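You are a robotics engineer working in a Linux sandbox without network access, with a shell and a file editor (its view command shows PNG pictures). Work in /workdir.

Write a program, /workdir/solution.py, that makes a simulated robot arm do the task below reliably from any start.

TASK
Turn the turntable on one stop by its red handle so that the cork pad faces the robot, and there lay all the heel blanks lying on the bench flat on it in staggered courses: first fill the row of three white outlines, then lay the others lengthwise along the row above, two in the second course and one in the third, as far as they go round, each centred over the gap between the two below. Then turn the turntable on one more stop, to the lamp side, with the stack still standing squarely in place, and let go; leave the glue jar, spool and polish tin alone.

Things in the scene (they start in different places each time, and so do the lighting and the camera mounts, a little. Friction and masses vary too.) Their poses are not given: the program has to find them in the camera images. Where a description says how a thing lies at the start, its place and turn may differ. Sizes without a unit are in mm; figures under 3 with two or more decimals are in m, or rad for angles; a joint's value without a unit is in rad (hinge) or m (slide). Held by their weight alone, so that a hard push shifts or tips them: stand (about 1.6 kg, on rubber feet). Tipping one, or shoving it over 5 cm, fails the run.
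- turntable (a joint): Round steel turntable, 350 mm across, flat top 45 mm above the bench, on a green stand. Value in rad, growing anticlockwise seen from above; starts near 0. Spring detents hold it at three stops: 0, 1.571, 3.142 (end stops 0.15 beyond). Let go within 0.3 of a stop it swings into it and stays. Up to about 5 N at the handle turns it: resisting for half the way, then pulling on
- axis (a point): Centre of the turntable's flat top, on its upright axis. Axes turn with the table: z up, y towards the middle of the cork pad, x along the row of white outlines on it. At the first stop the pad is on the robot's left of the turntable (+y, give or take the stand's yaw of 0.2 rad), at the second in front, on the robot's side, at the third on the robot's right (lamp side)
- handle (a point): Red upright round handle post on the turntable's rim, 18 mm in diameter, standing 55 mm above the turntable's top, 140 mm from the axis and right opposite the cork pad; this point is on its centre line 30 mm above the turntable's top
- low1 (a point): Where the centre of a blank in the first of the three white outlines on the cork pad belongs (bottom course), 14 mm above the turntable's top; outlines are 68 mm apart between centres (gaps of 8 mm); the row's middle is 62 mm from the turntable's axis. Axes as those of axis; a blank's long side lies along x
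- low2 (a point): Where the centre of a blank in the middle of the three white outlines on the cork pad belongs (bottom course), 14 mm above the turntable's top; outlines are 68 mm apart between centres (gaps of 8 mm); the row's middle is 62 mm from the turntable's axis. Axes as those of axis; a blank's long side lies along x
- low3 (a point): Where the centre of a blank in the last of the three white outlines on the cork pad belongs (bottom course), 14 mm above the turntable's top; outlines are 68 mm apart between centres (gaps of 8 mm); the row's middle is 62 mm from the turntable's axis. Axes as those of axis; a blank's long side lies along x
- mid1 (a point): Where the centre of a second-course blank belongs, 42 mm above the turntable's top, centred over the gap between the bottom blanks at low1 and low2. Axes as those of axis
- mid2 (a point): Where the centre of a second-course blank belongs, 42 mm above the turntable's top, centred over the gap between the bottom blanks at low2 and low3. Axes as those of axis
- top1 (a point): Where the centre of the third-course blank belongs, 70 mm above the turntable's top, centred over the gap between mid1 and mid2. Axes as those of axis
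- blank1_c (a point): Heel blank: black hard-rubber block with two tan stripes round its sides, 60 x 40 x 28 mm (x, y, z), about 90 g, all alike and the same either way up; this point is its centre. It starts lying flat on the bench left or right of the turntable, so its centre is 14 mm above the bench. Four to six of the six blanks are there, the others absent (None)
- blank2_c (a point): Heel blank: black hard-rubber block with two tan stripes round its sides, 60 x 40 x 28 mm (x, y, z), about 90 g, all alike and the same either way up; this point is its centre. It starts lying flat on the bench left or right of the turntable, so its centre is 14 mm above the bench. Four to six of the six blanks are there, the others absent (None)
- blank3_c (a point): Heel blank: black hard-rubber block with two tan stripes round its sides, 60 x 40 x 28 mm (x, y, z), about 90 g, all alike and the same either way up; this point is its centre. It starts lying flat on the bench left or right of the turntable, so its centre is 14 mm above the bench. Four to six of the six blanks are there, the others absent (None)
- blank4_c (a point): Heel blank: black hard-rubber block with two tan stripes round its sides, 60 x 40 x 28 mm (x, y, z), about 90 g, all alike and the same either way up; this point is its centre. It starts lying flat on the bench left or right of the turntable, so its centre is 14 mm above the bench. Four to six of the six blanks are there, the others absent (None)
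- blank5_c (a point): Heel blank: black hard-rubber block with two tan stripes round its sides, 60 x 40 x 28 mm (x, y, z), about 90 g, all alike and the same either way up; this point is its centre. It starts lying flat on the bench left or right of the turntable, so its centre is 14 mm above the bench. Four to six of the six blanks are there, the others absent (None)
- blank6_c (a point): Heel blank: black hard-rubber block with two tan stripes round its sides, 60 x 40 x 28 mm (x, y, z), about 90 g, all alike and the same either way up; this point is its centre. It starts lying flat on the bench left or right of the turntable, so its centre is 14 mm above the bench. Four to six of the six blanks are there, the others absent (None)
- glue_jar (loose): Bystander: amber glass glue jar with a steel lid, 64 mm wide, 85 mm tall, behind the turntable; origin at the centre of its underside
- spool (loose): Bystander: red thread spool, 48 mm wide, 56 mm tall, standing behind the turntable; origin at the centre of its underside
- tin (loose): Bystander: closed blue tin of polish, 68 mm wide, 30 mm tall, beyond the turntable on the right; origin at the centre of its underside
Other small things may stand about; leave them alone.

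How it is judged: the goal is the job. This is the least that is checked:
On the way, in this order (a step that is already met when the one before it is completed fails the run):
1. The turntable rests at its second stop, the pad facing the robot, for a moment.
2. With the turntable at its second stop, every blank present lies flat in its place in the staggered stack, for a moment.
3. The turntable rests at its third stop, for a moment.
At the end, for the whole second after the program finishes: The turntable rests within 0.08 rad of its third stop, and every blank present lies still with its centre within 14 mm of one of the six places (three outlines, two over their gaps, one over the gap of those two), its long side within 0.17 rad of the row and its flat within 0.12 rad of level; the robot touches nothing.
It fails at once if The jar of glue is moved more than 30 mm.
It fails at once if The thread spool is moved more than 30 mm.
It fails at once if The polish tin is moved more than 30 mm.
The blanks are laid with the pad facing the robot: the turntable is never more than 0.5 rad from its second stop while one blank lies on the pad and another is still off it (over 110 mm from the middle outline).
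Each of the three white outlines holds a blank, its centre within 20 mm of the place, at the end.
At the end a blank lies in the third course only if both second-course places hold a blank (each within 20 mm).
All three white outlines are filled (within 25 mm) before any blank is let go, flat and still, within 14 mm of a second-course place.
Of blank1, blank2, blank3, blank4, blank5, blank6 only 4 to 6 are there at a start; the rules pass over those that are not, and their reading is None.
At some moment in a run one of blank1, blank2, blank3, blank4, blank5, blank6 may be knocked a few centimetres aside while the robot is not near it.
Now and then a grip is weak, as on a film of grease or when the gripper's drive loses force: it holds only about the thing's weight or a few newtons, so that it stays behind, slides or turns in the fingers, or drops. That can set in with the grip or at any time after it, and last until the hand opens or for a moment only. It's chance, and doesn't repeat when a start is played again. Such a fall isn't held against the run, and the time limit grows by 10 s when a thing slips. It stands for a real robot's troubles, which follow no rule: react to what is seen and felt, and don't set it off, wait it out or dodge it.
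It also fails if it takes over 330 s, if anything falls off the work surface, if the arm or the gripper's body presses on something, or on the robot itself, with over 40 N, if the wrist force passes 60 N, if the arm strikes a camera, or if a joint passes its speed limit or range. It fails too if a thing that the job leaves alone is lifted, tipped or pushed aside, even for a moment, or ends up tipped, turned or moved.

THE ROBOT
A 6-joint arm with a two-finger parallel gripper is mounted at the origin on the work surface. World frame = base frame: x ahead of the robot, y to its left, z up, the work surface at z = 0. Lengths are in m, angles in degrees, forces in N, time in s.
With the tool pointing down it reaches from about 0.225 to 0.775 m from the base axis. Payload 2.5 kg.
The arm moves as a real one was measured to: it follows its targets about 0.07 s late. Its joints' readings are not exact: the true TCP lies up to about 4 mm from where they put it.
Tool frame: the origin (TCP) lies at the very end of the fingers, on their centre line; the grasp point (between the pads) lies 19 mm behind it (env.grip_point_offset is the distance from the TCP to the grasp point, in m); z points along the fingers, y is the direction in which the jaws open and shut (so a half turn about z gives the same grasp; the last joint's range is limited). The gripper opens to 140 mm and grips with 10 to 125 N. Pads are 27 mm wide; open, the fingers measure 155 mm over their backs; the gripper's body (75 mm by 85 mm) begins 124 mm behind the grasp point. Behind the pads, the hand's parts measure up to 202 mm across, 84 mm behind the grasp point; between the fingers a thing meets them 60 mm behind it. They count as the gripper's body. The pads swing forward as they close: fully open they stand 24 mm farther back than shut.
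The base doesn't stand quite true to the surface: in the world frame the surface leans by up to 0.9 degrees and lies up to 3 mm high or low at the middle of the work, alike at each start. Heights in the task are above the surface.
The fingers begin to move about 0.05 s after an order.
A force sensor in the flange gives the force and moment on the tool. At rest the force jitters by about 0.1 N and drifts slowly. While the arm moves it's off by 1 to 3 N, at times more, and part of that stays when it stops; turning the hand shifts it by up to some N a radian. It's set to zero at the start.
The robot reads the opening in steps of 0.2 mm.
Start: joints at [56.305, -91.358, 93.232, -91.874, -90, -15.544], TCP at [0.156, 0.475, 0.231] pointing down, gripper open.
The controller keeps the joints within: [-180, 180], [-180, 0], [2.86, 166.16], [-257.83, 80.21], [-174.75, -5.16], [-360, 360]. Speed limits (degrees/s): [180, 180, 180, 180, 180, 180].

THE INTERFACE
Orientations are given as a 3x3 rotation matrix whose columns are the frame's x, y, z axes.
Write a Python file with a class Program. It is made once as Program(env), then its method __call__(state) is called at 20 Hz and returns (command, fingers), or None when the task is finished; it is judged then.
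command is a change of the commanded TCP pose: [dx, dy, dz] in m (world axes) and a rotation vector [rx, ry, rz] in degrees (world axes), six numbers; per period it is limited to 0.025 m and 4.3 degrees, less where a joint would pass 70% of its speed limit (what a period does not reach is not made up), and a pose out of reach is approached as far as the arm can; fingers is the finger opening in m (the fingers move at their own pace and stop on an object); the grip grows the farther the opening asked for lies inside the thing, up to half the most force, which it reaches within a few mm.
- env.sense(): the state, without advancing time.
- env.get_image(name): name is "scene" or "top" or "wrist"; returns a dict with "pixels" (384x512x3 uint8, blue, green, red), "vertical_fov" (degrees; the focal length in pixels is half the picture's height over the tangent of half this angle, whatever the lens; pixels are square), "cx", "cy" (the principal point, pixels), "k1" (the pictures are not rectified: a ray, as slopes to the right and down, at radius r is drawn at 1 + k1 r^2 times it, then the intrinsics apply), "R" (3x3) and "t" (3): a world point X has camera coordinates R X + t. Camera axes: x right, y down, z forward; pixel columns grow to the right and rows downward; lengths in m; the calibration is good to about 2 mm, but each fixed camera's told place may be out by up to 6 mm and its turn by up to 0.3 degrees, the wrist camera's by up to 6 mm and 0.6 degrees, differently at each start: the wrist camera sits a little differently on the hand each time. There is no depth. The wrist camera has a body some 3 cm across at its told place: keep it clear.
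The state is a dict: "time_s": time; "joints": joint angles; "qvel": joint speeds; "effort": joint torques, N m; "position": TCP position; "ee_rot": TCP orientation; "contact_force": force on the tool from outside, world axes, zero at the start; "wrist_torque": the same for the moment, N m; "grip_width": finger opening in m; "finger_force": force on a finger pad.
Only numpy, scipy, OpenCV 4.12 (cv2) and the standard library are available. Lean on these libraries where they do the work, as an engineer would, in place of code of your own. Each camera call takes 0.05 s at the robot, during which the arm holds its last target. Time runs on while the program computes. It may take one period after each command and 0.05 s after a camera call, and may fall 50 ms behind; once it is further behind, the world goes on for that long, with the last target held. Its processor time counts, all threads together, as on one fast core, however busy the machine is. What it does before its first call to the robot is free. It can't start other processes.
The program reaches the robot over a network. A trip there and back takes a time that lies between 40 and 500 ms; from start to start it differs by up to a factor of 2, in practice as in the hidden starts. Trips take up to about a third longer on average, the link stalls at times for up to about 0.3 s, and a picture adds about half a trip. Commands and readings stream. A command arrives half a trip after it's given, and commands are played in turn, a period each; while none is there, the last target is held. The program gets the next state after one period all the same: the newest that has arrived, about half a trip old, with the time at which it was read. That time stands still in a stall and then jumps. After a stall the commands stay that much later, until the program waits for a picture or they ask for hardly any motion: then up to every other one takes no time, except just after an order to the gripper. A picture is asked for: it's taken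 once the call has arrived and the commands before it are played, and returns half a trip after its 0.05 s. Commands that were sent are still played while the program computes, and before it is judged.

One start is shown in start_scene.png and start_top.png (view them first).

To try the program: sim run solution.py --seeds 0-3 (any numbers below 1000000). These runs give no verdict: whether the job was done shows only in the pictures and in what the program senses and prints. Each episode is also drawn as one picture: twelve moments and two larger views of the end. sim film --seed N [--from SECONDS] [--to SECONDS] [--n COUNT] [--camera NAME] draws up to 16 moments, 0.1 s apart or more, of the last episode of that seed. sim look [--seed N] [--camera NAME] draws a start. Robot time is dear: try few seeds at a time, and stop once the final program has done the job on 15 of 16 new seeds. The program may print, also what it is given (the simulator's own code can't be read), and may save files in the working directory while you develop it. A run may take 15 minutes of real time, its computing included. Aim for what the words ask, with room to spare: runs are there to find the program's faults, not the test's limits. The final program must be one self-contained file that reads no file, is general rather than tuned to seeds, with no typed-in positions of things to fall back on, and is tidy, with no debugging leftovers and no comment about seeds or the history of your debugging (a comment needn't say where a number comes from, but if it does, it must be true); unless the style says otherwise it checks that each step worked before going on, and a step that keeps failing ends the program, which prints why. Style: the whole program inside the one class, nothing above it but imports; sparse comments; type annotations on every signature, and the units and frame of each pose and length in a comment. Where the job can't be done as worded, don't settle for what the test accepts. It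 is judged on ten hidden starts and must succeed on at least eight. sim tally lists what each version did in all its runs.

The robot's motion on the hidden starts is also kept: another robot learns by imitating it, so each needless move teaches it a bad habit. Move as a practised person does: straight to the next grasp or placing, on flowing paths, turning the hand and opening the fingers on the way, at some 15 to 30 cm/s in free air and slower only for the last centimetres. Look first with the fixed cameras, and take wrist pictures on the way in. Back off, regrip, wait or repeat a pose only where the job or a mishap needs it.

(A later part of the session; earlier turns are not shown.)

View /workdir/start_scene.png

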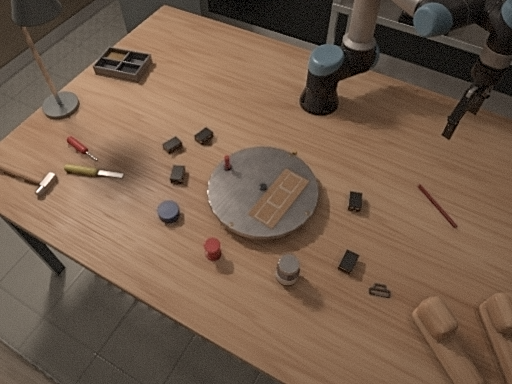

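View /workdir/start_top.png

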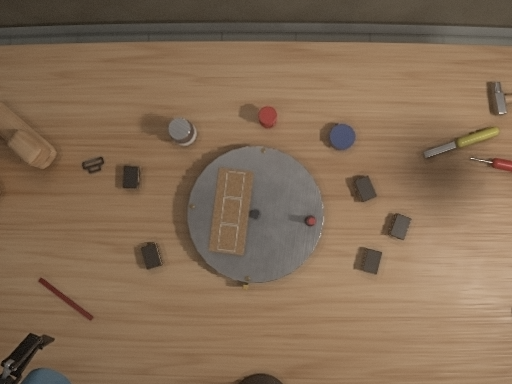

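```bash
cd /workdir; cat > solution.py <<'E'
from itertools import product
from types import SimpleNamespace as Record
from typing import Any, Callable, Generator, Optional, Sequence

import cv2
import numpy as np
from scipy import ndimage
from scipy.optimize import least_squares
from scipy.spatial import cKDTree
from scipy.spatial.transform import Rotation


class Program:
    """Turns the pad to the robot, stacks the heel blanks on it and turns it on to the lamp side.

    Lengths are in m and angles in rad. Unless a comment says otherwise, points and 4x4 poses are in
    the bench frame: the base frame tilted so that the bench is z = 0. A hand posture is
    [x, y, z, yaw, tilt, roll] of the TCP in that frame; at zero angles the tool points down, x ahead.
    """

    Steps = Generator[tuple[np.ndarray, float], None, Any]

    class Stuck(Exception):
        """A step keeps failing."""

    PERIOD = 0.05  # s
    BENCH_LEAN = (-0.0141, -0.0021, 0.0)  # rotation vector, base frame, measured by touch
    BENCH_ORIGIN = (0.0, 0.0, 0.0009)  # m, base frame, measured by touch

    SIZE = np.array([0.060, 0.040, 0.028])  # m, blank frame
    CORNERS = np.array(list(product((-0.5, 0.5), repeat=3))) * SIZE  # m, blank frame
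    RESTS = ((0.0, 0.0), (0.0, np.pi / 2), (np.pi / 2, 0.0))  # pitch, roll: flat, on side, on end

    # m, table frame: origin on the bench under the axis, y towards the pad, x along the row
    TABLE_TOP, TABLE_RADIUS, HANDLE_RADIUS, ROW = 0.045, 0.175, 0.140, 0.062
    PAD_HALF = np.array([0.108, 0.045])
    SLOTS = ((-0.068, 0), (0.0, 0), (0.068, 0), (-0.034, 1), (0.034, 1), (0.0, 2))  # x, course
    NEEDS = ((), (), (), (0, 1, 2), (0, 1, 2), (3, 4))  # slots to be filled first

    # m, tool frame
    PAD_WIDTH, PAD_THICKNESS = 0.027, 0.0075
    TIP_LIFT = 0.006  # fingertips above the underside of a gripped blank
    SQUEEZE = 0.0011  # a light grip, so that a blank slides in the fingers before it presses hard
    HANDLE_GRIP = 0.0175

    FAST, SLOW, CREEP = 0.28, 0.06, 0.010  # m/s
    TURN_RATE = 1.2  # rad/s
    TIP_OVER = 0.96  # rad of hand tilt that lets a standing blank fall flat

    def __init__(self, env: Any) -> None:
        self.env = env
        self.base_from_bench = self.pose(self.BENCH_ORIGIN, Rotation.from_rotvec(self.BENCH_LEAN).as_matrix())
        self.bench_from_base = np.linalg.inv(self.base_from_bench)
        self.state: dict = {}
        self.posture = np.zeros(6)  # as commanded
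        self.opening = 0.14  # m, as commanded
        self.mount = np.eye(4)  # wrist camera as told, tool frame
        # m, corrections of the told camera places: tool frame for the wrist, else bench frame
        self.camera_shift = {name: np.zeros(3) for name in ("wrist", "top", "scene")}
        self.table = np.zeros(3)  # x, y of the axis and the bearing of the pad from it
        self.bystanders: list[np.ndarray] = []  # x, y, height of points covering each
        self.blanks: list[Record] = []  # those whose place is known, without the one in the hand
        self.count = 0
        self.job = self.run()

    def __call__(self, state: dict) -> Optional[tuple[np.ndarray, float]]:
        self.state = state
        try:
            return next(self.job, None)
        except self.Stuck as why:
            print(f"Stopped: {why}")
            return None

    # ---------------------------------------------------------------- the job

    def run(self) -> Steps:
        self.posture = self.sensed_posture()
        self.survey_start()
        second_stop = self.table[2] + np.pi / 2
        first_sight = yield from self.view_table()
        yield from self.turn_to_robot(second_stop, first_sight)
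        for _ in range(4):
            yield from self.build_stack()
            self.refresh([(yield from self.view_table()).view])
            if len(self.filled()) == self.count:
                break
        else:
            raise self.Stuck("the stack does not stay in place")
        yield from self.turn_to_lamp(self.table[2] + np.pi / 2)
        print(f"Done: {self.count} blanks stacked and the turntable at its third stop.")

    def turn_to_robot(self, stop: float, first: Record) -> Steps:
        for _ in range(3):
            yield from self.turn_handle(stop)
            sight = self.fit_table(self.look("wrist"), self.table)
            if sight is None or abs(sight.table[2] - stop) > 0.08:
                sight = yield from self.view_table()
            if abs(sight.table[2] - stop) <= 0.08:
                self.calibrate(first, sight)
                return
        raise self.Stuck("the turntable does not reach its second stop")

    def turn_to_lamp(self, stop: float) -> Steps:
        for _ in range(3):
            yield from self.turn_handle(stop)
            sight = yield from self.view_table()
            if abs(self.table[2] - stop) <= 0.06:
                self.refresh([sight.view])
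                if len(self.filled()) < self.count:
                    raise self.Stuck("the stack shifted during the last turn")
                return
        raise self.Stuck("the turntable does not reach its third stop")

    def view_table(self) -> Steps:
        """Looks at the pad from between the axis and the handle, and updates the table's pose."""
        spot = self.on_table([0.0, -0.04, 0.0])
        yield from self.travel(spot[:2], self.table[2], 0.06, floor=0.135)
        for _ in range(3):
            view = self.look("wrist")
            sight = self.fit_table(view, self.table) or self.fit_table(view, self.scan_bearing(view, self.table))
            if sight is not None:
                self.move_table(sight.table)
                return sight
        raise self.Stuck("the wrist camera cannot make out the turntable")

    def turn_handle(self, stop: float) -> Steps:
        def at_handle(bearing: float, z: float) -> np.ndarray:
            xy = self.table[:2] - self.HANDLE_RADIUS * np.array([np.cos(bearing), np.sin(bearing)])
            return np.r_[xy, z, bearing, 0.0, 0.0]

        start, z = self.table[2], self.TABLE_TOP + 0.019
        route = [(at_handle(start, self.TABLE_TOP + 0.07), self.FAST), (at_handle(start, z), 0.15)]
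        if not (yield from self.move(route, self.bump_guard())):
            yield from self.back_off()
            return
        self.opening = self.HANDLE_GRIP
        yield from self.wait(1.5, self.fingers_still(0.022))
        duration = 0.5 + abs(stop - start) * self.HANDLE_RADIUS / 0.15
        for share in self.progress(self.ticks(duration), duration, 0.5):
            yield self.step(at_handle(start + share * (stop - start), z))
        yield from self.wait(0.1)
        self.opening = 0.055
        yield from self.wait(0.25)
        self.move_table(np.r_[self.table[:2], stop])

    def build_stack(self) -> Steps:
        tries, best = 0, len(self.filled())
        while len(self.filled()) < self.count:
            tries += 1
            if tries > 14 or self.state["time_s"] > 300:
                raise self.Stuck(f"no headway with {len(self.filled())} of {self.count} blanks laid")
            if len(self.blanks) < self.count:
                yield from self.search()
                continue
            plan = yield from self.approach(self.choose())
            held = None if plan is None else (yield from self.pick(plan))
            if held is not None and not (yield from self.lay(held)):
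                yield from self.set_down(held)
            if len(self.filled()) > best:
                tries, best = 0, len(self.filled())

    def approach(self, plan: Record) -> Steps:
        """Flies over a blank and returns the plan as corrected by the wrist camera, if it still holds."""
        yield from self.travel(plan.grip[:2], self.nearest_yaw(plan.grip[3]), max(plan.opening, 0.062),
                               floor=plan.grip[2] + 0.075)
        self.refresh([self.look("wrist")])
        if len(self.blanks) < self.count or len(self.filled()) == self.count:
            return None
        plan = self.choose()
        plan.grip[3] = self.nearest_yaw(plan.grip[3])
        offset = plan.grip - self.posture
        return plan if plan.blank.close_up and np.hypot(*offset[:2]) < 0.03 and abs(offset[3]) < 0.4 else None

    def pick(self, plan: Record) -> Steps:
        blank, grip = plan.blank, plan.grip
        self.opening = plan.opening
        top = self.corners(blank.pose)[:, 2].max()
        above = np.r_[grip[:2], max(top, self.TABLE_TOP) + 0.012, grip[3:]]
        speed = 0.16 if blank.sure and plan.margin >= 0.004 else self.CREEP
        if not (yield from self.move([(above, self.FAST), (grip, speed)], self.bump_guard())):
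            print("The fingers met something on the way down.")
            self.blanks.remove(blank)
            yield from self.back_off()
            return None
        self.blanks.remove(blank)
        self.opening = plan.width - self.SQUEEZE
        yield from self.wait(0.1)
        overview = self.look("top")
        yield from self.wait(1.2, self.fingers_still(plan.width + 0.0005))
        sure = blank.sure and abs(self.state["grip_width"] - plan.width) < 0.002
        if not blank.sure and self.empty_handed():
            self.opening = 0.024
            yield from self.wait(0.6)
        if self.empty_handed():
            print("The fingers closed on nothing.")
            self.opening = plan.opening
            yield from self.back_off()
            return None
        if not sure:
            self.opening = self.state["grip_width"]
        held = Record(pose=np.linalg.inv(self.hand(grip)) @ blank.pose, axis=plan.axis, sure=sure,  # tool frame
                      lost=False, slot=plan.slot if sure else None)
        self.refresh([overview], wanted=self.count - 1)
        return held

    def lay(self, held: Record) -> Steps:
        """Carries the held blank to its slot; False if it has to go to the bench instead."""
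        for _ in range(3):
            if held.slot is None:
                return False
            goal = self.laying_posture(held)
            # The look is taken beside the row, where the held blank stands out from the stack.
            across = self.on_table([0.0, 1.0, 0.0])[:2] - self.table[:2]
            side = 1.0 if (self.posture[:2] - goal[:2]) @ across > 0 else -1.0
            if not (yield from self.travel(goal[:2] + side * 0.055 * across, goal[3], self.opening,
                                           floor=goal[2] + 0.05, alarm=self.empty_handed)):
                break
            self.inspect(held)
            if self.empty_handed():
                break
            if not held.sure or len(self.blanks) < self.count - 1 or held.slot not in self.open_slots(held.axis):
                return False
            goal = self.laying_posture(held)
            above = goal + [0, 0, self.SIZE[2] + 0.008, 0, 0, 0]
            bumped = self.bump_guard()

            def trouble() -> bool:
                return self.empty_handed() or bumped()

            if (yield from self.move([(above, 0.2), (goal, self.SLOW * 1.5)], trouble)):
                yield from self.wait(0.8, self.arrived)
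            if self.empty_handed():
                break
            if self.posture[2] - goal[2] < 0.003 and self.sensed_posture()[2] - goal[2] < 0.003:
                self.blanks.append(self.new_blank(self.slot_pose(held.slot)))
                yield from self.let_go(held)
                return True
            print("The blank met something above its place.")
            yield from self.back_off()
        else:
            return False
        print("The blank slipped out of the fingers.")
        return True

    def inspect(self, held: Record) -> None:
        """Measures the table, the stack and the held blank in one wrist picture."""
        view = self.look("wrist")
        expected = view.hand @ held.pose
        hidden = self.silhouettes(view, [self.corners(expected)], 0.012)
        sight = self.fit_table(view, self.table, hidden)
        if sight is not None:
            self.move_table(sight.table)
        self.mark_blanks(view)
        fit = self.fit_blank([view], expected, self.blanks, free=(0, 1, 2))
        seen = np.linalg.inv(view.hand) @ fit.pose  # tool frame
        sag = seen[2, 3] - held.pose[2, 3]
        held.sure = fit.score > 0.8 and abs(seen[0, 3]) < 0.015 and abs(sag) < 0.02
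        if abs(sag) < 0.004:
            seen = np.linalg.inv(view.hand) @ self.fit_blank([view], expected, self.blanks, free=(0, 1)).pose
        else:
            print(f"The blank has slid {sag * 1000:.0f} mm in the fingers.")
            seen[2, 3] += 0.002
        if held.sure:
            held.pose = seen
        view.known &= ~self.silhouettes(view, [self.corners(view.hand @ held.pose)], 0.005)
        self.refresh([view], wanted=self.count - 1)

    def set_down(self, held: Record) -> Steps:
        """Puts the held blank on a free patch of bench, tipping it over if it is not flat."""
        print("Putting the blank on the bench to take it afresh.")
        normal = held.pose[:3, 2]  # of the blank's flat, tool frame
        tilt = self.TIP_OVER if abs(normal[0]) > 0.75 else 0.0
        xy = self.free_patch(tilt)
        yaw = np.pi if tilt else self.nearest_yaw(0.0 if held.axis == 1 else np.pi / 2)
        if not (yield from self.travel(xy, yaw, self.opening, floor=0.12, alarm=self.empty_handed)):
            return
        goal = np.r_[xy, 0.0, yaw, tilt, 0.0]
        depth = -self.corners(self.hand(goal) @ held.pose)[:, 2].min()
        goal[2] = max(depth, self.PAD_WIDTH / 2 * np.sin(tilt)) + 0.002
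        yield from self.move([(goal + [0, 0, 0.05, 0, 0, 0], self.FAST)])
        yield from self.move([(goal, self.SLOW)], self.bump_guard())
        yield from self.let_go(held)
        yield from self.move([(np.r_[xy, 0.06, yaw, tilt, 0.0], self.FAST),
                              (np.r_[xy, 0.10, yaw, 0.0, 0.0], self.FAST)])

    def let_go(self, held: Record) -> Steps:
        self.opening += 0.014
        yield from self.wait(0.2)

    def search(self) -> Steps:
        """Finds missing blanks: first from where the hand is, then with the arm out of the way."""
        self.opening = max(self.opening, 0.07)
        if self.posture[2] < self.cruise_height(self.posture[:2]):
            yield from self.travel(self.posture[:2], self.posture[3], self.opening)
        yield from self.wait(0.3)
        views = [self.look(name) for name in ("wrist", "top", "scene")]
        self.refresh(views)
        if len(self.blanks) == self.count:
            return
        yield from self.travel(self.on_table([0.0, -0.09, 0.0])[:2], self.table[2], 0.09, floor=0.2)
        views = [self.look("wrist")]
        self.refresh(views)
        side = 1.0 if self.posture[1] >= 0 else -1.0
        for bearing in (side * 1.15, -side * 1.15):
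            if len(self.blanks) == self.count:
                return
            for via in (bearing / 2, bearing):
                if abs(np.arctan2(self.posture[1], self.posture[0]) - via) > 0.1:
                    xy = 0.48 * np.array([np.cos(via), np.sin(via)])
                    yield from self.travel(xy, np.pi, self.opening, floor=0.2)
            self.refresh(views + [self.look("top"), self.look("scene")], least=300e-6)

    # ---------------------------------------------------------------- planning

    def slot_pose(self, slot: int) -> np.ndarray:
        x, course = self.SLOTS[slot]
        centre = self.on_table([x, self.ROW, self.TABLE_TOP + (course + 0.5) * self.SIZE[2]])
        return self.pose(centre, Rotation.from_euler("z", self.table[2] - np.pi / 2).as_matrix())

    def filled(self) -> dict[int, Record]:
        """The blanks that lie properly in the stack, by slot."""
        stack: dict[int, Record] = {}
        for slot, needs in enumerate(self.NEEDS):
            place = self.slot_pose(slot)
            for blank in self.blanks if all(n in stack for n in needs) else ():
                if self.alike(blank.pose, place):
                    stack[slot] = blank
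        return stack

    def open_slots(self, axis: int, moving: Optional[Record] = None) -> list[int]:
        """Slots that can take a blank gripped across the given axis of its own."""
        stack, points = self.filled(), self.obstacles(moving)
        slots = []
        for slot, needs in enumerate(self.NEEDS):
            if slot in stack or not all(n in stack for n in needs) or (slot == 4 and 3 not in stack):
                continue
            place = self.slot_pose(slot)
            grip = self.grip_posture(place, axis)
            local = self.apply(np.linalg.inv(place), points)
            in_way = (np.abs(local[:, :2]) < self.SIZE[:2] / 2 + 0.001).all(1) & (local[:, 2] > 0)
            if not in_way.any() and self.clearance(grip, self.SIZE[axis] + 0.014, points) > 0.002:
                slots.append(slot)
        return slots

    def choose(self) -> Record:
        """The cheapest next grasp, with its slot (None if the blank must go by way of the bench)."""
        laid, plans = self.filled().values(), []
        for blank in (b for b in self.blanks if not any(b is other for other in laid)):
            centre, points = blank.pose[:3, 3], self.obstacles(blank)
            if any(o.pose[2, 3] > centre[2] + 0.02 and self.overlap(o.pose, blank.pose) > 0.1 for o in self.blanks):
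                continue
            upright = int(np.abs(blank.pose[2, :3]).argmax())
            grasps = {axis: self.grasp(blank, axis, points) for axis in range(3) if axis != upright}
            for axis, plan in grasps.items():
                slots = self.open_slots(axis, blank) if upright == 2 and blank.sure else []
                cost = np.linalg.norm(centre[:2] - self.posture[:2])
                cost += 0.1 * abs(self.nearest_yaw(plan.grip[3]) - self.posture[3])
                cost += 0.0 if plan.margin >= 0.0045 else 5 + (0.0045 - plan.margin) * 1000
                cost -= (3 + 10 * centre[2]) * (centre[2] > self.TABLE_TOP)
                cost += 1.0 * (axis == 2) + 2.0 * (not slots)
                if axis == 0 and upright == 2:
                    # A blank that can only be taken by its ends needs a slot without neighbours: it goes first.
                    hemmed_in = self.grasp(blank, 1, self.obstacles(fixed_only=True)).margin < 0.0045
                    cost += -1.0 if hemmed_in and slots else 0.6
                    slots.sort(key=(1).__eq__)
                else:
                    slots = [slots[int(np.argmin([np.linalg.norm(self.slot_pose(s)[:3, 3] - centre)
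                                                  for s in slots]))]] if slots else []
                plan.slot, plan.cost = slots[0] if slots else None, cost
                plans.append(plan)
        plans = [plan for plan in plans if plan.margin > 0.0005]
        if not plans:
            raise self.Stuck("there is no room for the fingers at any remaining blank")
        return plans[int(np.argmin([plan.cost for plan in plans]))]

    def grasp(self, blank: Record, axis: int, points: np.ndarray) -> Record:
        """The grasp across an axis, with the opening that leaves most room both inside and outside the fingers."""
        grip, width = self.grip_posture(blank.pose, axis), self.SIZE[axis]
        gaps = np.arange(0.011 if blank.sure else 0.017, 0.0005, -0.001)
        margins = [min(gap, self.clearance(grip, width + 2 * gap, points)) for gap in gaps]
        best = int(np.argmax(margins))
        return Record(blank=blank, axis=axis, grip=grip, width=width, opening=width + 2 * gaps[best],
                      margin=margins[best])

    def grip_posture(self, pose: np.ndarray, axis: int) -> np.ndarray:
        z = self.corners(pose)[:, 2].min() + self.TIP_LIFT
        return np.r_[pose[:2, 3], z, np.arctan2(pose[1, axis], pose[0, axis]) + np.pi / 2, 0.0, 0.0]

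    def laying_posture(self, held: Record) -> np.ndarray:
        place = self.slot_pose(held.slot)
        goal = np.r_[0.0, 0.0, 0.0, self.nearest_yaw(self.grip_posture(place, held.axis)[3]), 0.0, 0.0]
        goal[:3] = place[:3, 3] + [0, 0, 0.0005] - (self.hand(goal) @ held.pose)[:3, 3]
        return goal

    def nearest_yaw(self, yaw: float) -> float:
        """The equivalent grasp yaw nearest to the present one that suits the last joint's range."""
        options = yaw % np.pi + np.pi * np.arange(-1, 2)
        options = options[(options > -1.0) & (options < 5.0)]
        return float(options[np.abs(options - self.posture[3]).argmin()])

    def fixtures(self) -> list[np.ndarray]:
        """Points covering the tops of the hub, the handle, the stop pointer and the bystanders."""
        disc = np.array([p for p in product(np.linspace(-1, 1, 11), repeat=2) if np.hypot(*p) <= 1])
        parts = ((0.0, 0.014, 0.055), (-self.HANDLE_RADIUS, 0.016, 0.100))  # y, radius, height; table frame
        return [self.on_table(np.c_[disc * r + [0, y], np.full(len(disc), z)]) for y, r, z in parts] + self.bystanders

    def obstacles(self, moving: Optional[Record] = None, fixed_only: bool = False) -> np.ndarray:
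        """Points covering the tops of everything that stands on the bench."""
        radius, angle = np.meshgrid(self.TABLE_RADIUS - np.arange(0, 0.04, 0.006), np.arange(0, 2 * np.pi, 0.02))
        rim = np.stack([radius * np.cos(angle), radius * np.sin(angle), np.full_like(angle, self.TABLE_TOP)], -1)
        clouds = [self.on_table(rim.reshape(-1, 3))] + self.fixtures()
        u, v = (w.reshape(-1, 1) for w in np.meshgrid(np.linspace(0, 1, 13), np.linspace(0, 1, 13)))
        for blank in () if fixed_only else self.blanks:
            if blank is not moving:
                a, b, c, _ = self.top_face(blank.pose)
                clouds.append(a + u * (b - a) + v * (c - a))
        return np.vstack(clouds)

    def clearance(self, posture: np.ndarray, opening: float, points: np.ndarray) -> float:
        """Horizontal room between the upright hand and the obstacle points."""
        near = points[np.abs(points[:, :2] - posture[:2]).max(1) < 0.15]
        x, y, z = self.apply(np.linalg.inv(self.hand(posture)), near).T
        # m, tool frame: height above the fingertips, half depth, inner and outer half span
        parts = ((-0.003, self.PAD_WIDTH / 2, opening / 2, opening / 2 + self.PAD_THICKNESS),
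                 (0.050, 0.020, 0.0, opening / 2 + 0.036), (0.080, 0.022, 0.0, 0.064 + 0.27 * opening))
        room = 0.1
        for height, depth, inner, outer in parts:
            dy = np.maximum(np.abs(y) - outer, inner - np.abs(y))
            gap = np.hypot(np.maximum(np.abs(x) - depth, 0), np.maximum(dy, 0))
            room = min(room, gap[-z > height].min(initial=0.1))
        return room

    def cruise_height(self, xy: np.ndarray) -> float:
        """TCP height that clears everything along the straight way to xy."""
        points, way = self.obstacles(), xy - self.posture[:2]
        offset = points[:, :2] - self.posture[:2]
        share = np.clip(offset @ way / (way @ way + 1e-9), 0, 1)
        beside = np.linalg.norm(offset - share[:, None] * way, axis=1) < 0.06
        return points[beside, 2].max(initial=0.055) + 0.03

    def free_patch(self, tilt: float) -> np.ndarray:
        """A roomy spot on the bench; a tilted hand also needs room on its far side."""
        xs = np.arange(0.28, 0.44 if tilt else 0.6, 0.02)
        spots = np.array([(x, side * y) for x in xs for y in np.arange(0.16, 0.43, 0.02) for side in (-1, 1)])
        spots = spots[np.linalg.norm(spots - self.table[:2], axis=1) > self.TABLE_RADIUS]
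        points = self.obstacles()
        room = cKDTree(points[:, :2]).query(spots)[0]
        for ahead in np.arange(0.03, 0.25, 0.03) if tilt else ():
            tall = points[points[:, 2] > ahead / np.tan(tilt) - 0.045]
            if len(tall):
                room = np.minimum(room, cKDTree(tall[:, :2]).query(spots + [ahead, 0])[0])
        return spots[np.argmax(np.minimum(room, 0.095) - 0.03 * np.linalg.norm(spots - self.posture[:2], axis=1))]

    # ---------------------------------------------------------------- motion

    def step(self, posture: np.ndarray) -> tuple[np.ndarray, float]:
        old, new = (self.base_from_bench @ self.hand(p) for p in (self.posture, posture))
        self.posture = posture
        turn = Rotation.from_matrix(new[:3, :3] @ old[:3, :3].T).as_rotvec(degrees=True)
        return np.r_[new[:3, 3] - old[:3, 3], turn], self.opening

    def ticks(self, duration: float) -> np.ndarray:
        return self.PERIOD * np.arange(1, np.ceil(duration / self.PERIOD) + 1)

    @staticmethod
    def progress(time: np.ndarray, duration: float, ramp: float) -> np.ndarray:
        """Share of the way covered, at a speed that rises and falls smoothly over the ramp time."""
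        def covered(t: np.ndarray) -> np.ndarray:
            rising = np.clip(t, 0, ramp)
            return (rising - ramp / np.pi * np.sin(np.pi * rising / ramp)) / 2 + np.maximum(t - ramp, 0)

        return (covered(time) - covered(time - (duration - ramp))) / (duration - ramp)

    def move(self, route: Sequence[tuple[np.ndarray, float]], alarm: Optional[Callable[[], bool]] = None,
             opening: Optional[float] = None) -> Steps:
        """Flows through (posture, speed) waypoints, rounding the corners; False if the alarm stopped it.

        The fingers take the new opening on the last leg."""
        legs, last, end, last_ramp = [], self.posture, 0.0, 0.0
        for posture, speed in route:
            change = posture - last
            length = np.linalg.norm(change[:3])
            cruise = max(length / speed, np.linalg.norm(change[3:]) / self.TURN_RATE, 0.05)
            ramp = float(np.clip(np.sqrt(length / 0.7 + np.linalg.norm(change[3:]) / 4), 0.15, 0.45))
            duration, start = max(cruise, ramp) + ramp, end - min(ramp, last_ramp)
            legs.append((change, start, duration, ramp))
            last, end, last_ramp = posture, start + duration, ramp
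        times = self.ticks(end)
        path = self.posture + sum(np.outer(self.progress(times - t0, span, r), change) for change, t0, span, r in legs)
        velocity = np.zeros(6)
        for time, posture in zip(times, path):
            if alarm is not None and alarm():
                for share in (0.8, 0.6, 0.4, 0.2) if velocity[2] > -1e-4 else ():
                    yield self.step(self.posture + share * velocity)
                return False
            if opening is not None and time > legs[-1][1] + legs[-1][3]:
                self.opening = opening
            velocity = posture - self.posture
            yield self.step(posture)
        return True

    def travel(self, xy: np.ndarray, yaw: float, opening: float, floor: float = 0.0,
               alarm: Optional[Callable[[], bool]] = None) -> Steps:
        z = max(self.cruise_height(xy), floor)
        route = [(np.r_[xy, z, yaw, 0.0, 0.0], self.FAST)]
        if self.posture[2] < z - 0.005:
            route.insert(0, (np.r_[self.posture[:2], z, self.posture[3:]], self.FAST))
        arrived = yield from self.move(route, alarm, opening)
        self.opening = opening
        return arrived

    def back_off(self) -> Steps:
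        yield self.step(np.r_[self.posture[:2], max(self.posture[2], self.sensed_posture()[2]), self.posture[3:]])
        yield from self.move([(self.posture + [0, 0, 0.05, 0, 0, 0], self.FAST)])

    def wait(self, seconds: float, until: Optional[Callable[[], bool]] = None) -> Steps:
        for _ in self.ticks(seconds - 1e-6):
            if until is not None and until():
                return
            yield np.zeros(6), self.opening

    def sensed_posture(self) -> np.ndarray:
        hand = self.bench_from_base @ self.pose(self.state["position"], self.state["ee_rot"])
        yaw, pitch, roll = Rotation.from_matrix(hand[:3, :3] * [1, -1, -1]).as_euler("ZYX")
        return np.r_[hand[:3, 3], yaw, -pitch, roll]

    def arrived(self) -> bool:
        return np.linalg.norm(self.sensed_posture()[:3] - self.posture[:3]) < 0.001

    def empty_handed(self) -> bool:
        return self.state["finger_force"] < 0.3 and self.state["grip_width"] < self.opening + 0.0003

    def fingers_still(self, width: float) -> Callable[[], bool]:
        def shut() -> bool:
            return self.state["grip_width"] < width

        return shut

    def bump_guard(self) -> Callable[[], bool]:
        rest = self.state["contact_force"][2]

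        def bumped() -> bool:
            return self.state["contact_force"][2] - rest > 8.0

        return bumped

    # ---------------------------------------------------------------- geometry

    @staticmethod
    def pose(position: Sequence[float], rotation: np.ndarray) -> np.ndarray:
        pose = np.eye(4)
        pose[:3, :3], pose[:3, 3] = rotation, position
        return pose

    @staticmethod
    def apply(pose: np.ndarray, points: np.ndarray) -> np.ndarray:
        return points @ pose[:3, :3].T + pose[:3, 3]

    def hand(self, posture: np.ndarray) -> np.ndarray:
        yaw, tilt, roll = posture[3:]
        return self.pose(posture[:3], Rotation.from_euler("ZYX", [yaw, -tilt, roll + np.pi]).as_matrix())

    def table_pose(self, table: np.ndarray) -> np.ndarray:
        c, s = np.cos(table[2]), np.sin(table[2])
        return self.pose([table[0], table[1], 0.0], np.array([[s, c, 0], [-c, s, 0], [0, 0, 1]]))

    def on_table(self, points: Sequence) -> np.ndarray:
        """Table frame to bench frame."""
        return self.apply(self.table_pose(self.table), np.asarray(points))

    def move_table(self, table: np.ndarray) -> None:
        carry = self.table_pose(table) @ np.linalg.inv(self.table_pose(self.table))
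        for blank in self.blanks:
            if blank.pose[2, 3] > self.TABLE_TOP:
                blank.pose = carry @ blank.pose
        self.table = table

    @staticmethod
    def new_blank(pose: np.ndarray, sure: bool = True, close_up: bool = False) -> Record:
        return Record(pose=pose, sure=sure, close_up=close_up, key=object())

    def corners(self, pose: np.ndarray) -> np.ndarray:
        return self.apply(pose, self.CORNERS)

    def top_face(self, pose: np.ndarray) -> np.ndarray:
        axis = np.abs(pose[2, :3]).argmax()
        return self.corners(pose)[self.CORNERS[:, axis] * pose[2, axis] > 0]

    def overlap(self, a: np.ndarray, b: np.ndarray) -> float:
        """Shared part of two blanks' footprints, as a share of the second."""
        first, second = (cv2.convexHull(np.float32(self.top_face(p)[:, :2] * 1000)) for p in (a, b))
        return cv2.intersectConvexConvex(first, second)[0] / cv2.contourArea(second)

    @staticmethod
    def alike(a: np.ndarray, b: np.ndarray) -> bool:
        parallel = np.abs((a[:3, :3] * b[:3, :3]).sum(0)).min() > np.cos(0.11)
        return bool(parallel and np.linalg.norm(a[:3, 3] - b[:3, 3]) < 0.007)

    # ---------------------------------------------------------------- cameras

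    def look(self, name: str) -> Record:
        shot = self.env.get_image(name)
        self.state = self.env.sense()
        return self.make_view(name, shot)

    def make_view(self, name: str, shot: dict) -> Record:
        camera = self.bench_from_base @ np.linalg.inv(self.pose(shot["t"], shot["R"]))
        hand = camera @ np.linalg.inv(self.mount) if name == "wrist" else self.hand(self.sensed_posture())
        camera[:3, 3] += hand[:3, :3] @ self.camera_shift[name] if name == "wrist" else self.camera_shift[name]
        pixels = shot["pixels"].astype(np.float32)
        focal = len(pixels) / 2 / np.tan(np.radians(shot["vertical_fov"]) / 2)
        view = Record(name=name, camera=camera, hand=hand, focal=focal, centre=np.array([shot["cx"], shot["cy"]]),
                      k1=shot["k1"], light=cv2.cvtColor(pixels, cv2.COLOR_BGR2GRAY), evidence=None,
                      warmth=cv2.GaussianBlur(pixels[..., 2] - pixels[..., 0], (0, 0), 0.8))
        view.known = ~(self.finger_mask(view) if name == "wrist" else self.arm_mask(view))
        return view

    @staticmethod
    def project(view: Record, points: np.ndarray) -> np.ndarray:
        local = (points - view.camera[:3, 3]) @ view.camera[:3, :3]
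        slope = np.clip(local[..., :2] / np.maximum(local[..., 2:], 0.02), -1.4, 1.4)
        return slope * (1 + view.k1 * (slope ** 2).sum(-1, keepdims=True)) * view.focal + view.centre

    @staticmethod
    def unproject(view: Record, pixels: np.ndarray, z: float) -> np.ndarray:
        drawn = (np.reshape(pixels, (-1, 1, 2)) - view.centre) / view.focal
        slope = cv2.undistortPoints(drawn, np.eye(3), np.array([view.k1, 0, 0, 0]))[:, 0]
        rays = np.c_[slope, np.ones(len(slope))] @ view.camera[:3, :3].T
        return view.camera[:3, 3] + rays * (z - view.camera[2, 3]) / rays[:, 2:]

    @staticmethod
    def pixel_size(view: Record, point: np.ndarray) -> float:
        return max((point - view.camera[:3, 3]) @ view.camera[:3, 2], 0.05) / view.focal

    def sample(self, view: Record, image: np.ndarray, points: np.ndarray) -> np.ndarray:
        return cv2.remap(np.float32(image), np.float32(self.project(view, points)), None, cv2.INTER_LINEAR)

    def silhouettes(self, view: Record, bodies: Sequence[np.ndarray], grow: float = 0.0) -> np.ndarray:
        """Mask of the convex hulls of point sets, each grown by a distance."""
        mask = np.zeros(view.light.shape, np.uint8)
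        for points in bodies:
            hull = cv2.convexHull(np.int32(np.round(self.project(view, points))))
            cv2.fillConvexPoly(mask, hull, 1)
            if grow:
                cv2.polylines(mask, [hull], True, 1, 1 + round(2 * grow / self.pixel_size(view, points.mean(0))))
        return mask > 0

    def finger_mask(self, view: Record) -> np.ndarray:
        half = self.state["grip_width"] / 2
        back = 0.024 * (half / 0.07) ** 2.4
        # m, tool frame: cross-sections as z, half depth, inner and outer half span
        tip, root = (-back, 0.0135, half, half + 0.0075), (-back - 0.062, 0.0135, half, half + 0.0075)
        hinge, base = (-back - 0.062, 0.019, half - 0.001, half + 0.038), (-0.15, 0.024, 0.004, 0.075)
        bodies = [np.array([(sx * depth, side * y, z) for z, depth, *span in part for y in span for sx in (-1, 1)])
                  for part in ((tip, root), (hinge, base)) for side in (-1, 1)]
        bodies.append(np.array(list(product((-0.04, 0.04), (-0.06, 0.06), (-0.138, -0.16)))))
        return self.silhouettes(view, [self.apply(view.hand, body) for body in bodies], 0.003)

    def arm_mask(self, view: Record) -> np.ndarray:
        pan, lift, elbow = np.radians(self.state["joints"][:3])
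        out, aside = np.array([np.cos(pan), np.sin(pan), 0]), np.array([-np.sin(pan), np.cos(pan), 0])
        up = np.array([0, 0, 1.0])
        shoulder = 0.1625 * up
        bend = shoulder + 0.425 * (np.cos(lift) * out - np.sin(lift) * up)
        wrist = bend + 0.392 * (np.cos(lift + elbow) * out - np.sin(lift + elbow) * up)
        chain = [0 * up, shoulder, shoulder + 0.138 * aside, bend + 0.138 * aside, bend, wrist,
                 wrist + 0.133 * aside, self.apply(view.hand, -0.40 * up), self.apply(view.hand, -0.24 * up)]
        half = self.state["grip_width"] / 2
        # m, tool frame
        gripper = np.array([(x, side * y, z) for x, y, z in ((0.1, 0.03, -0.24), (0.1, 0.03, -0.2), (-0.045, 0.045, -0.24),
                                                          (0.03, half + 0.06, -0.11), (-0.03, half + 0.06, -0.11),
                                                          (0.03, half + 0.01, 0.01), (-0.03, half + 0.01, 0.01))
                            for side in (-1, 1)])
        links = self.silhouettes(view, [np.array(pair) for pair in zip(chain, chain[1:])], 0.085)
        return links | self.silhouettes(view, [self.apply(view.hand, gripper)], 0.012)

    # ---------------------------------------------------------------- seeing the turntable

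    def survey_start(self) -> None:
        self.mount = np.linalg.inv(self.hand(self.posture)) @ self.look("wrist").camera
        self.overviews = [self.look("top"), self.look("scene")]
        view, cell = self.overviews[0], 0.005
        grid = np.stack(np.meshgrid(np.arange(0.1, 0.95, cell), np.arange(-0.45, 0.45, cell), [self.TABLE_TOP],
                                    indexing="ij"), -1)[:, :, 0]
        grey = np.float32(np.abs(self.sample(view, view.warmth, grid)) < 0.45 * np.median(view.warmth))
        n = round(self.TABLE_RADIUS / cell)
        radius = np.hypot(*np.mgrid[-n - 5:n + 6, -n - 5:n + 6])
        ring = np.float32((radius <= n) & (radius > n - 5)) - np.float32((radius > n) & (radius <= n + 5))
        match = cv2.filter2D(grey, -1, ring, borderType=cv2.BORDER_CONSTANT)
        axis = grid[np.unravel_index(match.argmax(), match.shape)]
        sight = self.fit_table(view, self.scan_bearing(view, np.r_[axis[:2], np.pi / 2]))
        if sight is None:
            raise self.Stuck("the turntable is not to be seen")
        self.table = sight.table
        self.mark_blanks(view)
        self.find_blanks([view], 6, least=1700e-6, at_start=True)
        self.count = len(self.blanks)
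        if self.count < 4:
            raise self.Stuck(f"only {self.count} blanks are to be seen")
        self.find_bystanders(view)
        self.overviews = [sight, self.fit_table(self.overviews[1], self.table)]

    def scan_bearing(self, view: Record, table: np.ndarray) -> np.ndarray:
        """The table turned to where the pad's free margins look most like cork."""
        margins = np.array([(x, self.ROW + y, self.TABLE_TOP) for x in np.linspace(-0.1, 0.1, 21) for y in (-0.037, 0.037)])
        options = table + np.outer(np.arange(-np.pi, np.pi, 0.03), [0, 0, 1])
        points = np.array([self.apply(self.table_pose(option), margins) for option in options])
        cork = (self.sample(view, view.warmth, points) - 25) * self.sample(view, view.known, points)
        return options[cork.sum(1).argmax()]

    def fit_table(self, view: Record, table: np.ndarray, hidden: Optional[np.ndarray] = None) -> Optional[Record]:
        """Fits the edges of the pad and the rim; also finds how much too low the camera is told to be."""
        around = np.arange(0, 2 * np.pi, 0.05)
        radial = np.c_[np.cos(around), np.sin(around)]
        edge, inward = [radial * (self.TABLE_RADIUS - 0.0007)], [radial]  # table frame; normals point to the warm side
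        for axis, side in product((0, 1), (-1, 1)):
            along = np.arange(0.008 - self.PAD_HALF[1 - axis], self.PAD_HALF[1 - axis] - 0.007, 0.005)
            normal = side * np.eye(2)[axis]
            edge.append(np.outer(along, np.eye(2)[1 - axis]) + normal * self.PAD_HALF + [0, self.ROW])
            inward.append(np.tile(-normal, (len(along), 1)))
        edge, inward = np.vstack(edge), np.vstack(inward)
        on_pad = np.arange(len(edge)) >= len(around)
        clear = view.known & ~self.silhouettes(view, [self.corners(b.pose) for b in self.blanks], 0.002)
        clear = np.float32(clear if hidden is None else clear & ~hidden)
        guess = np.r_[table, 0.0]

        def misses(x: np.ndarray) -> np.ndarray:
            found = self.apply(np.linalg.inv(self.table_pose(x)), self.unproject(view, pixels, self.TABLE_TOP - x[3]))
            gaps = ((found[:, :2] - edge[good]) * inward[good]).sum(1)
            return np.r_[gaps, 0.1 * x[3]]

        for reach in (0.030, 0.012, 0.007):
            offsets = np.linspace(-reach, reach, 61)
            lines = edge[:, None] + inward[:, None] * offsets[:, None]
            points = self.apply(self.table_pose(guess), np.dstack([lines, np.full(lines.shape[:2], self.TABLE_TOP - guess[3])]))
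            rise = ndimage.gaussian_filter1d(self.sample(view, view.warmth, points), 0.0015 / (reach / 30), 1, order=1,
                                             mode="nearest") / (reach / 30)
            rise *= ndimage.minimum_filter1d(self.sample(view, clear, points) > 0.99, round(0.006 / (reach / 30)), 1)
            best = rise.argmax(1)
            good = (rise.max(1) > 2000) & (best > 3) & (best < 57)
            if (good & on_pad).sum() < 20 or (good & ~on_pad).sum() < 12:
                return None
            pixels = self.project(view, points[good, best[good]])
            guess = least_squares(misses, guess, loss="cauchy", f_scale=reach / 8, x_scale=[1, 1, 8, 2], max_nfev=8).x
        hits = np.abs(misses(guess)[:-1]) < 0.002
        if hits[on_pad[good]].sum() < 20 or hits.mean() < 0.6:
            return None
        return Record(view=view, table=guess[:3], rise=guess[3], hits=hits)

    def calibrate(self, first: Record, second: Record) -> None:
        """Corrects the cameras' places from two wrist sights of the axis, a quarter turn of the hand apart."""
        a, b = first.view.hand[:2, :2], second.view.hand[:2, :2]
        shift = np.linalg.solve(a - b, second.table[:2] - first.table[:2])
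        self.camera_shift["wrist"] = np.r_[shift, -(first.rise + second.rise) / 2]
        self.table = np.r_[second.table[:2] + b @ shift, second.table[2]]
        for sight in filter(None, self.overviews):
            self.camera_shift[sight.view.name] = np.r_[self.table[:2] - sight.table[:2], sight.rise]
        for blank in self.blanks:
            blank.pose[:2, 3] += self.camera_shift["top"][:2]
        for points in self.bystanders:
            points[:, :2] += self.camera_shift["top"][:2]

    # ---------------------------------------------------------------- seeing the blanks

    def mark_blanks(self, view: Record) -> None:
        """Rates each pixel from 0 to 1 as a blank's top: grey among wood and cork, dark on steel."""
        colour = view.warmth / (cv2.GaussianBlur(view.light, (0, 0), 1.8) + 3)
        wood = (view.known & (colour > 0.2))[::4, ::4]
        view.colour = colour / np.median(colour[::4, ::4][wood])
        view.shade = view.light / np.median(view.light[::4, ::4][wood])
        evidence = np.clip(0.5 + (1.2 - np.abs(view.colour) - 0.8 * view.shade) / 0.4, 0, 1)
        around = np.linspace(0, 2 * np.pi, 48)
        disc = np.c_[np.cos(around), np.sin(around), np.ones(48)] * [self.TABLE_RADIUS, self.TABLE_RADIUS, self.TABLE_TOP]
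        pad = [(x, self.ROW + y, self.TABLE_TOP) for x, y in product(*np.outer(self.PAD_HALF - 0.006, (-1, 1)))]
        steel = self.silhouettes(view, [self.on_table(disc)], 0.004) & ~self.silhouettes(view, [self.on_table(pad)])
        if (steel & view.known).any():
            small = cv2.blur(np.where(view.known, view.light, np.median(view.light[steel & view.known])), (4, 4))[::4, ::4]
            size = round(0.075 / 4 / self.pixel_size(view, self.on_table([0, 0, 0.12]))) | 1
            lit = cv2.resize(ndimage.grey_closing(small, size), view.light.shape[::-1])
            dark = np.clip(0.5 + (0.62 - view.light / (lit + 1)) / 0.2, 0, 1)
            evidence = np.where(steel, np.minimum(evidence, dark), evidence)
        view.evidence = evidence
        feet = [self.TABLE_TOP] * 2 + [0.0] * len(self.bystanders)
        columns = [np.vstack([p, np.c_[p[:, :2], np.full(len(p), z)]]) for p, z in zip(self.fixtures(), feet)]
        view.known &= ~self.silhouettes(view, columns, 0.002)

    def fit_blank(self, views: Sequence[Record], pose: np.ndarray, others: Sequence[Record],
                  free: Sequence[int] = (0, 1, 3), yaws: Sequence[float] = (0.0,)) -> Record:
        """Fits a blank's x, y, z, yaw (those listed as free): its top must be marked, its sides may be.

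        Gives the share of the top in sight, a score up to 1, and the marked area explained (m^2)."""
        patches = []
        for view in views:
            size = self.pixel_size(view, pose[:3, 3])
            outline = self.project(view, self.corners(pose))
            reach = (0.026 if len(yaws) > 1 else 0.014) / size
            low = np.maximum(outline.min(0) - reach, 0).astype(int)
            high = np.maximum(outline.max(0) + reach, 0).astype(int)
            stride = max(1, round(0.0019 / size))
            window = np.s_[low[1]:high[1]:stride, low[0]:high[0]:stride]
            over = [self.corners(b.pose) for b in others if b.pose[2, 3] > pose[2, 3] + 0.01]
            known = view.known[window] & ~self.silhouettes(view, over, 0.001)[window]
            if known.any():
                taken = self.silhouettes(view, [self.corners(b.pose) for b in others], 0.001)[window][known]
                patches.append((view, np.argwhere(known)[:, ::-1] * stride + low, view.evidence[window][known],
                                taken, stride * size))
        if not patches:
            return Record(pose=pose, seen=0.0, score=0.0, gain=0.0)

        def shifted(x: np.ndarray) -> np.ndarray:
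            change = np.zeros(4)
            change[list(free)] = x
            c, s = np.cos(change[3]), np.sin(change[3])
            return self.pose(pose[:3, 3] + change[:3], np.array([[c, -s, 0], [s, c, 0], [0, 0, 1]]) @ pose[:3, :3])

        def compare(x: np.ndarray) -> list[tuple[np.ndarray, np.ndarray, np.ndarray]]:
            trial, out = shifted(x), []
            for view, pixels, marks, taken, cell in patches:
                top, body = (self.outside(self.project(view, p), pixels) for p in (self.top_face(trial), self.corners(trial)))
                low = np.clip(0.5 - top / 3, 0, 1)
                high = np.maximum(np.maximum(low, 0.7 * np.clip(0.5 - body / 3, 0, 1)), taken)
                out.append(((marks - np.clip(marks, low, high)) * cell, low, body * self.pixel_size(view, trial[:3, 3])))
            return out

        def residuals(x: np.ndarray) -> np.ndarray:
            return np.concatenate([miss for miss, _, _ in compare(x)] + [x * [0.01 if k == 3 else 0.2 for k in free]]) * 1000

        starts = [np.array([yaw if k == 3 else 0.0 for k in free]) for yaw in yaws]
        start = starts[int(np.argmin([np.square(residuals(x)).sum() for x in starts]))] if len(yaws) > 1 else starts[0]
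        x = least_squares(residuals, start, x_scale=[0.1 if k == 3 else 0.003 for k in free], ftol=2e-3, max_nfev=12).x
        gain = misfit = area = seen = 0.0
        face = self.top_face(shifted(x))
        for (view, _, marks, taken, cell), (miss, top, distance) in zip(patches, compare(x)):
            gain += np.square(marks * ~taken * cell).sum() - np.square(miss).sum()
            misfit += np.square(miss[distance < 0.008]).sum()
            area += top.sum() * cell ** 2
            whole = cv2.contourArea(cv2.convexHull(np.float32(self.project(view, face)))) * self.pixel_size(view, pose[:3, 3]) ** 2
            seen = max(seen, top.sum() * cell ** 2 / whole)
        return Record(pose=shifted(x), seen=seen, score=1 - misfit / max(area, 1e-6), gain=gain)

    @staticmethod
    def outside(vertices: np.ndarray, pixels: np.ndarray) -> np.ndarray:
        """How far pixels lie outside the convex hull of the vertices, in pixels; negative inside."""
        hull = vertices[cv2.convexHull(np.float32(vertices), returnPoints=False)[:, 0]]
        edges = np.roll(hull, -1, 0) - hull
        normals = edges[:, ::-1] * [1, -1] / (np.linalg.norm(edges, axis=1, keepdims=True) + 1e-9)
        return (normals @ pixels.T - (normals * hull).sum(1, keepdims=True)).max(0)

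    def refresh(self, views: Sequence[Record], wanted: Optional[int] = None, least: float = 900e-6) -> None:
        """Checks every known blank against new pictures, and looks in them for any that are missing."""
        for view in views:
            if view.evidence is None:
                self.mark_blanks(view)
        close_up = views[0].name == "wrist" and len(views) == 1
        laid = list(self.filled().values())
        for blank in list(self.blanks):
            fit = self.fit_blank(views[:2], blank.pose, [b for b in self.blanks if b is not blank])
            blank.close_up = False
            if fit.seen < 0.5:
                continue
            in_stack = any(blank is b for b in laid)
            if fit.score < (0.8 if close_up and not in_stack else 0.6):
                self.blanks.remove(blank)
            elif not self.alike(fit.pose, blank.pose) or (close_up and not in_stack and fit.seen > 0.8):
                blank.pose, blank.close_up = fit.pose, close_up and fit.seen > 0.8
                blank.sure = blank.sure or fit.score > 0.85
        self.find_blanks(views, self.count if wanted is None else wanted, least)

    def find_blanks(self, views: Sequence[Record], wanted: int, least: float, at_start: bool = False) -> None:
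        """Adds the blanks that best explain marked pixels, each explaining the least area (m^2) or more."""
        while len(self.blanks) < wanted:
            fits = [fit for view in views[:2] for pixel in self.blobs(view, 10 if at_start else 2)
                    for fit in self.explain(views, view, pixel, at_start) if fit.gain > least]
            before = len(self.blanks)
            for k in np.argsort([-fit.gain for fit in fits])[:wanted - before if at_start else 1]:
                close_up = views[0].name == "wrist" and len(views) == 1 and fits[k].seen > 0.8
                self.blanks.append(self.new_blank(fits[k].pose, fits[k].score > 0.75, close_up))
            if at_start or len(self.blanks) == before:
                return

    def blobs(self, view: Record, most: int) -> list[np.ndarray]:
        """Pixels at the middle of the largest marked patches that no known blank explains."""
        area = np.array(list(product((0.17, 0.8), (-0.5, 0.5), (0.0, 0.03))))
        spare = view.known & self.silhouettes(view, [area])
        spare &= ~self.silhouettes(view, [self.corners(b.pose) for b in self.blanks], 0.002)
        size = self.pixel_size(view, np.r_[self.table[:2], 0.04] if view.name != "wrist" else view.hand[:3, 3] * [1, 1, 0.3])
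        heat = cv2.GaussianBlur(np.float32(view.evidence * spare), (0, 0), 0.012 / size)
        found = []
        while len(found) < most and heat.max() > 0.25:
            pixel = cv2.minMaxLoc(heat)[3]
            cv2.circle(heat, pixel, round(0.04 / size), 0, -1)
            found.append(np.array(pixel, float))
        return found

    def explain(self, views: Sequence[Record], view: Record, pixel: np.ndarray, at_start: bool) -> list[Record]:
        """Plausible ways for a blank to rest where a pixel is marked."""
        fits = []
        supports = [0.0] if at_start else [0.0] + list(self.TABLE_TOP + self.SIZE[2] * np.arange(3)) + [self.SIZE[2]]
        for (pitch, roll), support in product(self.RESTS[:1] if at_start else self.RESTS, supports):
            rotation = Rotation.from_euler("YX", [pitch, roll]).as_matrix()
            height = np.abs(rotation[2]) @ self.SIZE
            pose = self.pose(self.unproject(view, pixel, support + height)[0] - [0, 0, height / 2], rotation)
            if not self.may_rest(pose, support, 0.03):
                continue
            fit = self.fit_blank(views, pose, self.blanks, yaws=np.arange(0, np.pi, np.pi / 6))
            fit = self.fit_blank(views, fit.pose, self.blanks)
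            fit.gain *= 0.95 if pitch or roll else 1.0
            if at_start:
                top = self.silhouettes(view, [self.top_face(fit.pose)])
                if fit.score > 0.75 and np.median(view.shade[top]) < 0.68:
                    fits.append(fit)
            elif fit.score > 0.45 and self.may_rest(fit.pose, support, 0.0):
                fits.append(fit)
        return fits

    def may_rest(self, pose: np.ndarray, support: float, slack: float) -> bool:
        """Whether something holds up a blank at that height, and no other blank is in its place."""
        radius = np.linalg.norm(pose[:2, 3] - self.table[:2])
        if not slack and any(abs(b.pose[2, 3] - pose[2, 3]) < 0.02 and self.overlap(b.pose, pose) > 0.2 for b in self.blanks):
            return False
        if support == 0.0:
            return radius > self.TABLE_RADIUS - slack
        if support == self.TABLE_TOP:
            return radius < self.TABLE_RADIUS + 0.005 + slack
        return any(abs(self.corners(b.pose)[:, 2].max() - support) < 0.005
                   and np.linalg.norm(b.pose[:2, 3] - pose[:2, 3]) < 0.042 + slack for b in self.blanks)

    def find_bystanders(self, view: Record) -> None:
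        """Takes whatever else is not wood for an obstacle; bulky things count as tall as the jar."""
        around = np.linspace(0, 2 * np.pi, 48)
        disc = np.c_[np.cos(around), np.sin(around), np.ones(48)] * [self.TABLE_RADIUS, self.TABLE_RADIUS, self.TABLE_TOP]
        odd = ((np.abs(view.colour - 1) > 0.45) | (view.evidence > 0.5)) & view.known
        odd &= self.silhouettes(view, [np.array(list(product((0.17, 0.88), (-0.56, 0.56), (0.0,))))])
        odd &= ~self.silhouettes(view, [self.on_table(disc)] + [self.corners(b.pose) for b in self.blanks], 0.007)
        size = self.pixel_size(view, np.r_[self.table[:2], 0.0])
        labels, n = ndimage.label(odd)
        thickness = cv2.distanceTransform(np.uint8(odd), cv2.DIST_L2, 3) * 2 * size
        for blob in (labels == k for k in range(1, n + 1)):
            if blob.sum() * size ** 2 > 200e-6:
                blue = np.median(view.colour[blob]) < -0.5
                height = 0.085 if thickness[blob].max() > 0.036 and not blue else 0.03
                grown = cv2.dilate(np.uint8(blob), np.ones((3, 3)), iterations=2 if height > 0.03 else 1)
                self.bystanders.append(self.unproject(view, np.argwhere(grown)[::2, ::-1], height))
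E
cat > dev/off0.py <<'E'
import sys,time; sys.path[:0]=['/workdir','/workdir/dev']
import pickle,numpy as np,cv2,glob
from solution import Program
np.set_printoptions(precision=3,suppress=True,linewidth=200)
class Env:
    def __init__(s,d): s.d=d
    def get_image(s,n): return s.d[n]
    def sense(s): return s.d['st']
def draw(p,v,pix,k=2):
    im=cv2.resize(pix,None,fx=k,fy=k,interpolation=cv2.INTER_CUBIC)
    kn=cv2.resize(np.uint8(v.known),None,fx=k,fy=k,interpolation=cv2.INTER_NEAREST)
    cv2.drawContours(im,cv2.findContours(1-kn,cv2.RETR_LIST,cv2.CHAIN_APPROX_NONE)[0],-1,(255,0,255),1)
    def poly(P,c,hull=True):
        u=np.int32(np.round(((p.project(v,P)+.5)*k-.5)*16)); cv2.polylines(im,[cv2.convexHull(u) if hull else u],True,c,1,cv2.LINE_AA,4)
    for b in p.blanks: poly(p.top_face(b.pose),(0,255,0) if b.sure else (0,0,255))
    a=np.linspace(0,2*np.pi,90); poly(p.on_table(np.c_[.175*np.cos(a),.175*np.sin(a),a*0+.045]),(255,255,0),False)
    poly(p.on_table([(x,.062+y,.045) for x in(-.108,.108) for y in(-.045,.045)]),(255,255,0))
    return im
if __name__=='__main__':
  o=[]
  for f in sorted(glob.glob('dev/s[0-9]*.pkl')):
    d=pickle.load(open(f,'rb')); p=Program(Env(d)); p.state=d['st']; p.posture=p.sensed_posture()
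    F=[]; fb=p.fit_blank
    def spy(vs,*a,**k):
        r=fb(vs,*a,**k)
        if 'yaws' not in k: F.append((r.score,r.gain*1e6,np.median(vs[0].shade[p.silhouettes(vs[0],[p.top_face(r.pose)])])))
        return r
    p.fit_blank=spy
    t=time.process_time(); p.survey_start(); t=time.process_time()-t
    print(f,round(t,2),p.count,p.table,[ (s.table-p.table,round(s.rise,4),s.hits.sum(),len(s.hits)) if s else None for s in p.overviews]); print('   ',' '.join('(%.2f %d %.2f)'%x for x in F))
    v=p.look('top'); p.mark_blanks(v)
    o.append(draw(p,v,d['top']['pixels'])[120:680,100:900])
  cv2.imwrite('dev/a.png',cv2.resize(np.vstack([np.hstack(o[i:i+3]) for i in range(0,12,3)]),None,fx=.8,fy=.8,interpolation=cv2.INTER_AREA))
E
python3 dev/off0.py
```

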